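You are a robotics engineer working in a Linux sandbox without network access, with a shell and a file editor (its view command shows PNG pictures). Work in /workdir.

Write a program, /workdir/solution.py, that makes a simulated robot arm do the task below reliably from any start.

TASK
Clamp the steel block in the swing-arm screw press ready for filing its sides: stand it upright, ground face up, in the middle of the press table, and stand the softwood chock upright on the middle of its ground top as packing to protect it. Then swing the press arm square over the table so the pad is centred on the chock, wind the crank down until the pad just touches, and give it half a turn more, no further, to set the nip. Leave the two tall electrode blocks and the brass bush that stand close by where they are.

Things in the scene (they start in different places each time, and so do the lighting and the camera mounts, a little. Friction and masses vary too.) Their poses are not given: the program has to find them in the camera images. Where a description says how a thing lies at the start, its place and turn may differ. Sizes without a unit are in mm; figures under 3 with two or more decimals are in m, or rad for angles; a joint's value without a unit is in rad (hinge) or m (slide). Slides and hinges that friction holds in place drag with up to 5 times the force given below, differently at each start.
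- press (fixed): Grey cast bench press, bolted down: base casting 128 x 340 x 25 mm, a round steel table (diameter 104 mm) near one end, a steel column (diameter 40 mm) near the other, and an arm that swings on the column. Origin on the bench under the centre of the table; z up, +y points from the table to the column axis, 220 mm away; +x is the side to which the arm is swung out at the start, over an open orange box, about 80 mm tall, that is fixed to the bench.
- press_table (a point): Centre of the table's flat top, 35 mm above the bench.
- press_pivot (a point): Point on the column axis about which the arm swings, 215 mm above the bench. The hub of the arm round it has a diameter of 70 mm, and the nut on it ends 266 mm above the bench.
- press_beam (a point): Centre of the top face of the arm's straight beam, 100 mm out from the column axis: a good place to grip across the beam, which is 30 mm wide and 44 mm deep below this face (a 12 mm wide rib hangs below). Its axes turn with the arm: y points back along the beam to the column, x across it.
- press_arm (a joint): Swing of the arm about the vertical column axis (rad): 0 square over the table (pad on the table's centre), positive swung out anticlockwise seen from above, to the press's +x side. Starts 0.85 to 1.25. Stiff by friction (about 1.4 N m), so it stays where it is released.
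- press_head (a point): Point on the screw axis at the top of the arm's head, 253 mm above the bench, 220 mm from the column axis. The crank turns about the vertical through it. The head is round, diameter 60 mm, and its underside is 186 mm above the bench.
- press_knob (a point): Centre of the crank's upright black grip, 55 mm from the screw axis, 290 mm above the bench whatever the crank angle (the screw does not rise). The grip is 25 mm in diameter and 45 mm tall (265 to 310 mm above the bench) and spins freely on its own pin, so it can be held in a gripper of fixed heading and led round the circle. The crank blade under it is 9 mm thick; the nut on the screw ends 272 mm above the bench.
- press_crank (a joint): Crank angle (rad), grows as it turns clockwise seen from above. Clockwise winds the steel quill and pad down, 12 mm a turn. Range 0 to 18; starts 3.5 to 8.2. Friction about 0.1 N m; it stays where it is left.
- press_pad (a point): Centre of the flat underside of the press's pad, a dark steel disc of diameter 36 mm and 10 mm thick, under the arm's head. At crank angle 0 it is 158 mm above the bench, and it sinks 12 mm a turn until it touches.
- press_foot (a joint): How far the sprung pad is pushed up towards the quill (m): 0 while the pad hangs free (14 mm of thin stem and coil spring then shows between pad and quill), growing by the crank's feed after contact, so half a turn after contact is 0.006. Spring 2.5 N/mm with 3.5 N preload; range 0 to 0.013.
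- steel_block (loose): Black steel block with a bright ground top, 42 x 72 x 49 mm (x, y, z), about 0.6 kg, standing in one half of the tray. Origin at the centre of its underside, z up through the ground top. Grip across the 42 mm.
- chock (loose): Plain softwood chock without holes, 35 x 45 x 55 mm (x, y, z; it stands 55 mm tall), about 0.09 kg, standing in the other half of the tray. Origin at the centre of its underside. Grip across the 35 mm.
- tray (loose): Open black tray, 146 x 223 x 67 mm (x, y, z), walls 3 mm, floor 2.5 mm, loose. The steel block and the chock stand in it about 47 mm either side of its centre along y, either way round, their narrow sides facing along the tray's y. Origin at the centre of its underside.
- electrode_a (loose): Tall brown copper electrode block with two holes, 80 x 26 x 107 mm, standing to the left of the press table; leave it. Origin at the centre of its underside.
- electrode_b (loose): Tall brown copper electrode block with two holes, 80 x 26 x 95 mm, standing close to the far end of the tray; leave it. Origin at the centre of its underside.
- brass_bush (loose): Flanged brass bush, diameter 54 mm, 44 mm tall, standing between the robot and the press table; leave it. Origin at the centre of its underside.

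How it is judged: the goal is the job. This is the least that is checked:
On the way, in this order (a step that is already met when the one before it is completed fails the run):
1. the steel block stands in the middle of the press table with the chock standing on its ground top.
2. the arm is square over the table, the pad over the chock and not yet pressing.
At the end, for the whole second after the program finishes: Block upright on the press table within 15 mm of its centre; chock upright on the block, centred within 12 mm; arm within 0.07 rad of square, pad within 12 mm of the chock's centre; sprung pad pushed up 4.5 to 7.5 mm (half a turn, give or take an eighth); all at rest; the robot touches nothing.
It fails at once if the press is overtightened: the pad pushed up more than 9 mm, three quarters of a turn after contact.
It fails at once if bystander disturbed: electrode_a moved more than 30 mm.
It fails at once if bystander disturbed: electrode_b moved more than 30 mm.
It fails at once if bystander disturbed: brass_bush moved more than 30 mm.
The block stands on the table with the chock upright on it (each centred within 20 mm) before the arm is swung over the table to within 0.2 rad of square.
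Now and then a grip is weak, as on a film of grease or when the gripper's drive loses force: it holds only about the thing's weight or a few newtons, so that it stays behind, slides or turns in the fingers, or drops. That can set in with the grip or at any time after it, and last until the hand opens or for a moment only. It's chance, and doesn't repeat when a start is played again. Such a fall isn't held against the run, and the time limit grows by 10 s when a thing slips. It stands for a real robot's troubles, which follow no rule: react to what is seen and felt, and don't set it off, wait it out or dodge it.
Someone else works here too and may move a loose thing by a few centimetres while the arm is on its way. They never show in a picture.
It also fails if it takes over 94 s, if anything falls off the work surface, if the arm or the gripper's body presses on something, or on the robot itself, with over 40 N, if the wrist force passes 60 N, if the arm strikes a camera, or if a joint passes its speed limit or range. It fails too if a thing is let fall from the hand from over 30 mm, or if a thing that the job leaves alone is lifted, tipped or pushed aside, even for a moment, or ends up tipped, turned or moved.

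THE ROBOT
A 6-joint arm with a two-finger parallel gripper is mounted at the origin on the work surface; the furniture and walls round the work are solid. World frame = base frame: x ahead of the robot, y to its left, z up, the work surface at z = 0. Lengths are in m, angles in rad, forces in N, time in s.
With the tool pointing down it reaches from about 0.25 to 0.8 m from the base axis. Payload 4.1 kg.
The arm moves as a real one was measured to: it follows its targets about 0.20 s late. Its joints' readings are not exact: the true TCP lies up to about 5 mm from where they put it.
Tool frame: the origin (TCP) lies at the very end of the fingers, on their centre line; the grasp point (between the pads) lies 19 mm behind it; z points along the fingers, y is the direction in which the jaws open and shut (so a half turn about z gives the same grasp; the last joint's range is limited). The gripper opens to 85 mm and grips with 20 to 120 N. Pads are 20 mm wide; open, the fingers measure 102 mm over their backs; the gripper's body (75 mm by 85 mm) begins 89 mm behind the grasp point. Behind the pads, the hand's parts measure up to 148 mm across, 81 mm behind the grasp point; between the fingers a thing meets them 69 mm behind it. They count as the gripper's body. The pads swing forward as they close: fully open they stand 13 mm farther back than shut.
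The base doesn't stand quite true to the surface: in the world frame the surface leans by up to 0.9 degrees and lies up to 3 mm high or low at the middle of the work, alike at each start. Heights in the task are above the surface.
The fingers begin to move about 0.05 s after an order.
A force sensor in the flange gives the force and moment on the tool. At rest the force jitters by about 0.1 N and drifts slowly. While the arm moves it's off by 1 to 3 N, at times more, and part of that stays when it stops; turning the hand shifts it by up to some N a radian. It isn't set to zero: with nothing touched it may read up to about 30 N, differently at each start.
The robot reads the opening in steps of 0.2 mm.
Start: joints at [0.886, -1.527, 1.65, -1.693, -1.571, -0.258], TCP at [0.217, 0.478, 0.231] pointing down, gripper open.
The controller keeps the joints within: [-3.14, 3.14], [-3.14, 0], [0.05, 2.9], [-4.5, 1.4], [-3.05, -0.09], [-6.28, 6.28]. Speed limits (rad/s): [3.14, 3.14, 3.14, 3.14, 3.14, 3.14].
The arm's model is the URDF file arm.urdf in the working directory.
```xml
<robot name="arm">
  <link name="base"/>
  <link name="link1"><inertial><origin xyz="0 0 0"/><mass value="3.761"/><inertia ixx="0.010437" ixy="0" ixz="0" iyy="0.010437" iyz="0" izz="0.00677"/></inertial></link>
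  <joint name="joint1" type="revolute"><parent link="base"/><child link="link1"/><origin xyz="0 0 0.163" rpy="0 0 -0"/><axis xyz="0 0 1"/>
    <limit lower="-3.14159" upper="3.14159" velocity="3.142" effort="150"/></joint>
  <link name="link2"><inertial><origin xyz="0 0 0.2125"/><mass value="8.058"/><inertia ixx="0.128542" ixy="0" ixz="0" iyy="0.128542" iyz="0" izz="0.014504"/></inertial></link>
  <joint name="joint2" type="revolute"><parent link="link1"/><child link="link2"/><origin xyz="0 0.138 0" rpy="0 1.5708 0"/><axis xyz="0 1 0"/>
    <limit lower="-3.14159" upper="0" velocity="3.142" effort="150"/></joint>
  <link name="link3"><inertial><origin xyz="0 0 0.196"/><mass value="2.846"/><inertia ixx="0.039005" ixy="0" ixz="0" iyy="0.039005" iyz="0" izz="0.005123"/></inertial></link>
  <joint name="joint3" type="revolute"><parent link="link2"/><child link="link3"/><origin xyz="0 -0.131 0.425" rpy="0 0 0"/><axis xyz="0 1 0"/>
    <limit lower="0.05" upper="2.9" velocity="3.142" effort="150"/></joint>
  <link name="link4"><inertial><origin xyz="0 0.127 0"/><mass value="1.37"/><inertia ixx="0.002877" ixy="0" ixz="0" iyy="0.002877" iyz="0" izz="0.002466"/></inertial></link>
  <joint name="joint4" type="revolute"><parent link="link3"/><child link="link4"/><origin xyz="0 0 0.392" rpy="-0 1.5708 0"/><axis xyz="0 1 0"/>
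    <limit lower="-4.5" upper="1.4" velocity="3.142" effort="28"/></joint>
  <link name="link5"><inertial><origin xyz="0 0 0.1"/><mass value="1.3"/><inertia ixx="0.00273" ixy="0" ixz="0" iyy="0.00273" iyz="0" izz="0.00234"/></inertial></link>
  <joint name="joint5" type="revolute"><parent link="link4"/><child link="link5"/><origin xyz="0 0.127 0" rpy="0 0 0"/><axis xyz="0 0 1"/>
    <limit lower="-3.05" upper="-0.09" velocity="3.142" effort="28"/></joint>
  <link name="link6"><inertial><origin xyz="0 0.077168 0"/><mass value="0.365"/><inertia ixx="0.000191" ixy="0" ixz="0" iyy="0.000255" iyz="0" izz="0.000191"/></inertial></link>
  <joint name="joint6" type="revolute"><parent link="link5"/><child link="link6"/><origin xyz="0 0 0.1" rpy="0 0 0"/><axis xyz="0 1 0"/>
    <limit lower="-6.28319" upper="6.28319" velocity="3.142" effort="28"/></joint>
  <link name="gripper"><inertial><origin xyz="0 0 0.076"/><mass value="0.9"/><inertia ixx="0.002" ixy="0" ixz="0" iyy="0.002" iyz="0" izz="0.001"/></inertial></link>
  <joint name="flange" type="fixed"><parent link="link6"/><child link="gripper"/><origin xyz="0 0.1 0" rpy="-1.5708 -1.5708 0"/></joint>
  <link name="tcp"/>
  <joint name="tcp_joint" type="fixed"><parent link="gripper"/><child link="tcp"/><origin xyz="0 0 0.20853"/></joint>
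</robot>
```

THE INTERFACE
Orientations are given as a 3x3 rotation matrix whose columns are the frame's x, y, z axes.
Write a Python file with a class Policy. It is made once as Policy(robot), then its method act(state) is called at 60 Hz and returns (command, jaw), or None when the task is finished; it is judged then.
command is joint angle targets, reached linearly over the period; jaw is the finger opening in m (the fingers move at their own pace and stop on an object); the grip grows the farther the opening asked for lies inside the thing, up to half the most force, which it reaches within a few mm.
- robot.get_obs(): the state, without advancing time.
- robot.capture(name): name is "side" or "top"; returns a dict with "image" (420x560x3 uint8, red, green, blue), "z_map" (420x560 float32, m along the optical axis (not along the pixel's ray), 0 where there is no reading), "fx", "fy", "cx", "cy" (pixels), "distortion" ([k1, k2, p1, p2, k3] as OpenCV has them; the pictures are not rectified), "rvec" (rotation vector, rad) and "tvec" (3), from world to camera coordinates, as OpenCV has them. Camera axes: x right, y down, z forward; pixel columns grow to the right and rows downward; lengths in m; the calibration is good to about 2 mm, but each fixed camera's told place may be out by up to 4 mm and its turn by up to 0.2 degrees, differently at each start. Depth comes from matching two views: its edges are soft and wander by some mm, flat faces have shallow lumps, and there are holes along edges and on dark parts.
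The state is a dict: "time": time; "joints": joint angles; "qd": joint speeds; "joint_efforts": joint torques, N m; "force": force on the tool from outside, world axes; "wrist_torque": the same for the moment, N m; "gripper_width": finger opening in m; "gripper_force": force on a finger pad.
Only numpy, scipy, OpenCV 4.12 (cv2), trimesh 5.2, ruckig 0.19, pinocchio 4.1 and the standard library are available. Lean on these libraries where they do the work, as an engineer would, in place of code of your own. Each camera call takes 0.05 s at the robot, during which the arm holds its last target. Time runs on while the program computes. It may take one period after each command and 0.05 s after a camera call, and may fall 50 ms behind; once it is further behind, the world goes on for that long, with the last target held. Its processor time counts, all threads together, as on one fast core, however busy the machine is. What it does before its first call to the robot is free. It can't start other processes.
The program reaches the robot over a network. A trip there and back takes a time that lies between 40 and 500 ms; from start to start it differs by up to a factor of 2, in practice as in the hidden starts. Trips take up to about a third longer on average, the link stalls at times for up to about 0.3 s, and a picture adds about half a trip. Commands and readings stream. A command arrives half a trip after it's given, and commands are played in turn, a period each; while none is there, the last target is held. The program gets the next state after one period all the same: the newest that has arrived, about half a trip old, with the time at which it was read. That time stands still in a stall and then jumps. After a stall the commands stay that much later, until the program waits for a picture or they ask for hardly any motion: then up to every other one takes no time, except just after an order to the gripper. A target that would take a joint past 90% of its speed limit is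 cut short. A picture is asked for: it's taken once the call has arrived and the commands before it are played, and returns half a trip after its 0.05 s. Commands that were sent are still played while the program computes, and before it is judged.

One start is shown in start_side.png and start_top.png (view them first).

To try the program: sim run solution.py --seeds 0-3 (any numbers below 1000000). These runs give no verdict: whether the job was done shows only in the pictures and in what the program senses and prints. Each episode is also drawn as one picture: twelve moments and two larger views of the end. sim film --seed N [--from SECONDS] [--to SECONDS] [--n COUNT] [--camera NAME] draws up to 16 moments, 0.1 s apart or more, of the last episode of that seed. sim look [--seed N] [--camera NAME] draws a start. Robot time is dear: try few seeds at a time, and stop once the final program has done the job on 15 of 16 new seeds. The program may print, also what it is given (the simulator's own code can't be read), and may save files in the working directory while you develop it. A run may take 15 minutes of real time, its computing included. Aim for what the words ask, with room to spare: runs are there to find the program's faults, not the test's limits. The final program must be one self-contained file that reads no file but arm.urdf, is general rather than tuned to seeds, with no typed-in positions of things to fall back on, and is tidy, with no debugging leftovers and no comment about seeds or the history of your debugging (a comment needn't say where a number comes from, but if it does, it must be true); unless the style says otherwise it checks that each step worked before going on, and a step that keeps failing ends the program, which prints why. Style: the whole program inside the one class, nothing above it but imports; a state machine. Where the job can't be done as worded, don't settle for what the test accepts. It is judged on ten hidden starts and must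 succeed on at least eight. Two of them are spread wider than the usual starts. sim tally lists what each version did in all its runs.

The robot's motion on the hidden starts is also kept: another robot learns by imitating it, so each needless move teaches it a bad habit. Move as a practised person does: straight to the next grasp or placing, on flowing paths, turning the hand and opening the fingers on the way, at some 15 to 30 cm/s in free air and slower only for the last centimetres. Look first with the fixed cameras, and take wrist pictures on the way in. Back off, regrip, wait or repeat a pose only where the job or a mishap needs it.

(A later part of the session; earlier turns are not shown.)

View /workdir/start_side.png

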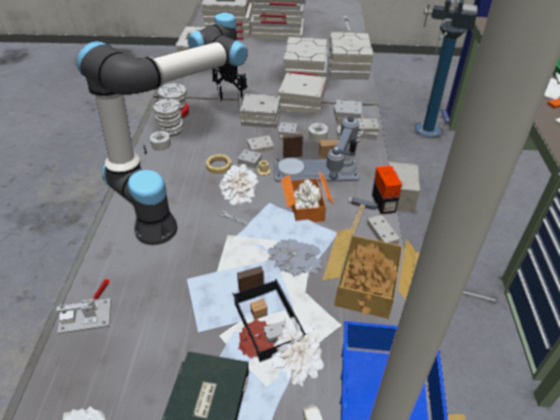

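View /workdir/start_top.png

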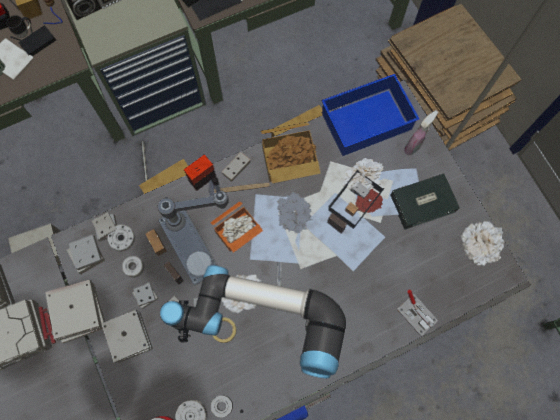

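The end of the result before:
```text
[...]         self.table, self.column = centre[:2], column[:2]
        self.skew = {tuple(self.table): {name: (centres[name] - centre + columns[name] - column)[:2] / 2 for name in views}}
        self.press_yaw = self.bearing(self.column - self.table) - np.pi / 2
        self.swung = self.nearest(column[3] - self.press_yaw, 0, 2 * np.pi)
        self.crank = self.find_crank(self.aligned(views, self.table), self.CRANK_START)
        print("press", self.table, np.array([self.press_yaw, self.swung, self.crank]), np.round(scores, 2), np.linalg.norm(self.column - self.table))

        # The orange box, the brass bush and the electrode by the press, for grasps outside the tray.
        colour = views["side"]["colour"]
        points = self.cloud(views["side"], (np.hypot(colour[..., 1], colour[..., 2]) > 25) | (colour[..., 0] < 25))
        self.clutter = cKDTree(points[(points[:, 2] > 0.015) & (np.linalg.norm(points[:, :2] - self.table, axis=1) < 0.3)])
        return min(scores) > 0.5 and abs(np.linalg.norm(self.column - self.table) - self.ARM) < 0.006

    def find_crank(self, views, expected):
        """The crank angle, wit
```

```bash
cd /workdir && sed -n '/def find_crank/,$p' solution.py; cat inj.py tail.py ed.py; sim tally
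```

```text
    def find_crank(self, views, expected):
        """The crank angle, within half a turn of the expected one."""
        cranks = expected + np.arange(-np.pi, np.pi, 0.01)
        ring = self.CRANK * np.column_stack([*self.unit(self.press_yaw + self.swung - cranks), 0 * cranks])
        scores = self.match(views, self.shape("knob"), np.r_[self.head(), 0, 0], ring)
        return cranks[scores.argmax()] if scores.max() > self.SEEN else expected

    def track_press(self, views):
        """Correct the arm's and the crank's angles where the pictures differ by more than their own noise."""
        views, arm = self.aligned(views, self.table), self.shape("arm")
        swung = self.swung
        for turns in (np.arange(-0.6, 0.61, 0.02), np.arange(-0.016, 0.017, 0.002)):
            scores = [self.match(views, arm, np.r_[self.column, 0, self.press_yaw + swung + a])[0] for a in turns]
            swung += turns[np.argmax(scores)]
        d = swung - self.swung
        if self.unsure or abs(swung - self.swung) > 0.03:
            self.swung = swung
        crank = self.find_crank(views, self.crank)
        print("track press", np.array([swung, d, max(scores), crank - self.crank]))
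        if self.unsure or abs(crank - self.crank) > 0.25:
            self.crank = crank
        self.unsure = False

    def find_tray(self, views):
        """Find the tray by its thin black walls, then what stands in it and by it."""
        dark = 0
        for view in views.values():
            light, a, b, _ = cv2.split(view["colour"])
            around = cv2.morphologyEx(light, cv2.MORPH_CLOSE, np.ones((15, 15)))
            black = np.clip((around - light) / (around + 10) / 0.6, 0, 1) * np.clip(1.5 - np.hypot(a, b) / 20, 0, 1)
            dark = dark + self.on_bench_grid(view, black * view["free"][::2, ::2], 0.055)
        rough = self.best_stencil(dark, lambda x, y: np.exp(-(np.maximum(abs(x) - 0.070, abs(y) - 0.108) / 0.005) ** 2))
        fits = {name: self.fit([view], self.shape("tray"), rough, 0.018, 0.09, 0.03) for name, view in views.items()}
        tray = self.pose["tray"] = np.mean([pose for pose, _ in fits.values()], axis=0)
        self.skew[tuple(tray[:2])] = {name: (pose - tray)[:2] for name, (pose, _) in fits.items()}
        views = self.aligned(views, tray)

        def along_tray(distance, z, turn):
            return tray + [*(distance * self.unit(tray[3] + np.pi / 2)), z, turn]

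        halves = [along_tray(distance, self.TRAY_FLOOR, np.pi / 2) for distance in (0.047, -0.047)]
        found = {name: [self.fit(views, self.shape(name, foot=0.008), half, (0.012, 0.021), 0.3) for half in halves]
                 for name in self.SIZE}
        chock_half = max((0, 1), key=lambda half: found["chock"][half][1] + found["block"][1 - half][1])
        for name, half in (("chock", chock_half), ("block", 1 - chock_half)):
            self.pose[name], score = found[name][half]
            if score < self.SEEN:
                self.pose[name] = halves[half]
                self.hidden.add(name)
        ends = [self.fit(views, self.shape("electrode"), along_tray(distance, 0, 0), (0.045, 0.018), 0.3)
                for distance in (0.14, -0.14)]
        self.pose["electrode"] = max(ends, key=lambda end: end[1])[0]
        rel = lambda p: np.round(np.r_[self.placed(p[:3] - tray[:3], [0, 0, 0, -tray[3]])[:2] * 1e3, (p[3] - tray[3]) * 57.3], 1)
        print("tray", np.round(tray, 3), np.round([f[1] for f in fits.values()] + [found[n][h][1] for n in ("chock", "block") for h in (chock_half, 1 - chock_half)], 2), rel(self.pose["chock"]), rel(self.pose["block"]), self.hidden)
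        return min(score for _, score in fits.values()) > self.SEEN and len(self.hidden) < 2

    def track(self, views, name, must_show=False):
        """Bring a thing's pose up to date. False if it is gone from where it was and is not near by."""
        pose = self.pose[name]
        now, before = self.aligned(views, pose), self.aligned({key: self.before[key] for key in views}, pose)
        shape = self.shape(name, foot=0.008 * (pose[2] < 0.01))
        if name in self.let_go_at:
            seen, score = self.fit(now, shape, pose, 0.024, 0.3)
            print("placed", name, (seen[:2] - self.table) * 1e3, score, "vs hand", (seen[:2] - self.let_go_at[name]) * 1e3)
            miss = seen[:2] - self.let_go_at.pop(name)
            if score > self.SEEN:
                self.pose[name] = seen
                self.learn_hand_error(miss)
            return score > self.SEEN
        here = self.fit(now, shape, pose, 0.003, 0)[1]
        was = self.fit([{**old, "free": old["free"] * new["free"]} for old, new in zip(before, now)], shape, pose, 0.003, 0)[1]
        print("track", name, round(here, 2), round(was, 2))
        if name not in self.hidden and here > 0.8 * max(was, 1.0):
            return True
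        moved, score = self.fit(now, shape, pose, 0.054, 0.5, unlike=before)
        print("  moved?", (moved - pose) * 1e3, score, self.match(before, shape, moved)[0])
        if score > max(self.SEEN, here + 0.15, self.match(before, shape, moved)[0] + 0.15):
            self.pose[name] = moved
            self.hidden.discard(name)
            return True
        return here > 0.7 * was - 0.1 and (here > 0.5 or not must_show)

    def learn_hand_error(self, miss):
        """Take in how far a thing is seen from the hand. Only across the press, where the jaws centre it."""
        across = self.unit(self.press_yaw)
        if abs((miss - self.hand_error) @ across) < 0.011:
            self.misses.append(miss @ across)
            self.hand_error = across * np.mean(self.misses)

    def see_in_hand(self, views):
        """Measure how the held thing sits between the fingers. Returns how far it may hang lower than thought."""
        view = self.aligned(views, self.table)[0]
        attitude, half = self.attitude(self.hand), np.array([0, 0, self.SIZE[self.thing][2] / 2])
        expected = np.r_[self.hand[:3] + attitude @ self.held["at"] - half + [*self.hand_error, 0], self.hand[3]]

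        def turned(tilt):
            turn = Rotation.from_euler("zx", [self.held["turn"], tilt])
            return [(turn.apply(corners - half) + half, *rest) for corners, *rest in self.shape(self.thing, "upright")]

        seen, score = self.fit([view], turned(0), expected, (0.033, 0.024), 0)
        tilt = 0.0
        if self.has_slid:
            fits = [(*self.fit([view], turned(tilt), seen, 0.012, 0), tilt) for tilt in np.arange(-7, 8) / 10]
            seen, score, tilt = max(fits, key=lambda fit: fit[1])
        print("in hand", (seen - expected) * 1e3, score, tilt, self.has_slid, '.')
        if score < 0.7:
            return 0.02
        off = (seen - expected)[:2]
        across, along = self.unit(self.hand[3]), self.unit(self.hand[3] + np.pi / 2)
        # A thing that hangs low looks the same as one that is nearer to the camera.
        sight = expected[:3] + view["R"].T @ view["t"]
        sag = (off @ across) * sight[2] / (sight[:2] @ across)
        if not self.has_slid:
            self.learn_hand_error(off + self.hand_error)
        self.held["at"] += attitude.T @ np.r_[along * (off @ along), 0]
        self.held["tilt"] -= tilt
        return sag

    def find_fallen(self, views, name):
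        """Find a thing that has fallen, and how it rests, where the pictures have changed."""
        change = 0
        for key, view in views.items():
            old = self.first_views[key]
            free = (view["free"] * old["free"])[::2, ::2]
            difference = np.linalg.norm(view["colour"][..., :3] - old["colour"][..., :3], axis=-1)
            change = change + self.on_bench_grid(view, np.clip(difference - 6, 0, 20) * free, 0.035)
        change = cv2.GaussianBlur(change, (0, 0), 3)
        grid_x, grid_y = self.bench_grid()
        options = []
        for _ in range(4):
            cell = np.unravel_index(change.argmax(), change.shape)
            place = np.array([grid_x[cell], grid_y[cell]])
            change[np.hypot(grid_x - place[0], grid_y - place[1]) < 0.05] = 0
            now, before = self.aligned(views, place), self.aligned(self.first_views, place)
            for rest in self.RESTS:
                if rest == self.ruled_out or (name, rest) == ("chock", "upside down"):
                    continue
                pose = np.r_[place, self.support(name, place), 0]
                shape = self.shape(name, rest, foot=0.006 * (pose[2] < 0.01))
                turn = np.pi if name == "block" and self.RESTS[rest][2] != 2 else np.pi / 2
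                pose, score = self.fit(now, shape, pose, 0.024, turn, 0.2)
                is_new = score > self.match(before, shape, pose)[0] + 0.25
                options.append((score * is_new - 0.25 * (rest == "upside down"), pose, rest))
                print("  fallen?", pose, rest, round(score, 2), is_new)
        score, pose, rest = max(options, key=lambda option: option[0])
        if score > self.SEEN:
            self.pose[name], self.rest[name] = pose, rest
            self.hidden.discard(name)
            self.fallen.add(name)
            self.let_go_at.pop(name, None)
        self.ruled_out = None
        return score > self.SEEN

    def find_open_bench(self):
        """A pose in easy reach, far from everything, in which a lying thing's top faces away from the press."""
        points = self.cloud(self.first_views["side"])
        points = points[(points[:, 2] > 0.04) & (points[:, 2] < 0.14)]
        x, y = (grid[::4, ::4].ravel() for grid in self.bench_grid())
        short_of_press = self.bearing(self.table) - np.arctan2(y, x)
        easy = (abs(np.hypot(x, y) - 0.41) < 0.05) & (short_of_press > 0.4) & (short_of_press < 1.0)
        places = np.column_stack([x, y])[easy]
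        place = places[cKDTree(points[:, :2]).query(places)[0].argmax()]
        return np.array([*place, 0, self.bearing(place) + np.pi])
B2=Policy
class Policy(B2):
    done=0
    def act(s, st):
        r=super().act(st)
        if r is None: return r
        if s.state=='carry' and s.thing==THING and s.hand[1]>WHERE and s.done==0: s.done=1; print('INJECT',st['time'])
        if s.done==1:
            if s.state!='carry' or st['gripper_force']==0: s.done=2
            else: return r[0], s.SIZE[THING][0]+.0005
        return r

import pickle, time, os
np.set_printoptions(precision=3, suppress=True, linewidth=200)
Base = Policy
class Policy(Base):
    def __init__(s, robot):
        s.log=[]; s.shots=[]; s.last=None
        class R:
            def capture(_, n):
                c=robot.capture(n); s.shots.append((s.obs["time"], s.state, n, {**c, "z_map": c["z_map"].astype(np.float16)}, s.hand.copy())); return c
            def get_obs(_): return robot.get_obs()
        s.file='/workdir/logs/%d_%d.pkl'%(time.time(),os.getpid()); print('LOG',s.file)
        super().__init__(R())
    def save(s): pickle.dump((s.log,s.shots),open(s.file,'wb'))
    def act(s, st):
        try: r=super().act(st)
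        except Exception: s.save(); raise
        s.log.append((s.state, st, s.hand.copy(), s.jaw, s.measured()))
        if s.state!=s.last: print('%.2f'%st['time'], s.state); s.last=s.state
        if r is None: s.save()
        return r
t=open('solution.py').read()
def between(a,b,new):
    global t
    i=t.index(a); j=t.index(b,i); t=t[:i]+new+t[j:]
def rep(a,b):
    global t
    assert t.count(a)==1,(t.count(a),a); t=t.replace(a,b)
def save(): open('solution.py','w').write(t); open('dev.py','w').write(t+open('tail.py').read())
versions 1-1: 4 runs
version 2, grab.py: 20 runs, on seeds 4-23; peak wrist force 0 N, highest fall 0 mm, largest shift of a thing to be left alone 0 mm
version 3, dev.py: 1 runs, on seeds 0; peak wrist force 254 N, highest fall 0 mm, largest shift of a thing to be left alone 0 mm
version 4, dev.py: 1 runs, on seeds 0; peak wrist force 31 N, highest fall 0 mm, largest shift of a thing to be left alone 0 mm
version 5, dev.py: 4 runs, on seeds 0-3; peak wrist force 19 N, highest fall 0 mm, largest shift of a thing to be left alone 0 mm
version 6, exp.py: 1 runs, on seeds 2; peak wrist force 16 N, highest fall 0 mm, largest shift of a thing to be left alone 0 mm
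version 7, dev.py: 8 runs, on seeds 4-11; peak wrist force 24 N, highest fall 0 mm, largest shift of a thing to be left alone 0 mm
version 8, inj_chock.py: 1 runs, on seeds 13; peak wrist force 35 N, highest fall 78 mm, largest shift of a thing to be left alone 0 mm
version 9, inj_block.py: 1 runs, on seeds 12; peak wrist force 25 N, highest fall 93 mm, largest shift of a thing to be left alone 0 mm
version 10, inj_chock.py: 2 runs, on seeds 13,16; peak wrist force 54 N, highest fall 89 mm, largest shift of a thing to be left alone 0 mm
version 11, inj_block.py: 2 runs, on seeds 14-15; peak wrist force 17 N, highest fall 98 mm, largest shift of a thing to be left alone 0 mm
version 12, inj_chock.py: 2 runs, on seeds 13,18; peak wrist force 61 N, highest fall 88 mm, largest shift of a thing to be left alone 0 mm
version 13, inj_block.py: 2 runs, on seeds 15,17; peak wrist force 26 N, highest fall 109 mm, largest shift of a thing to be left alone 0 mm
The program as it stands hasn't run.
```

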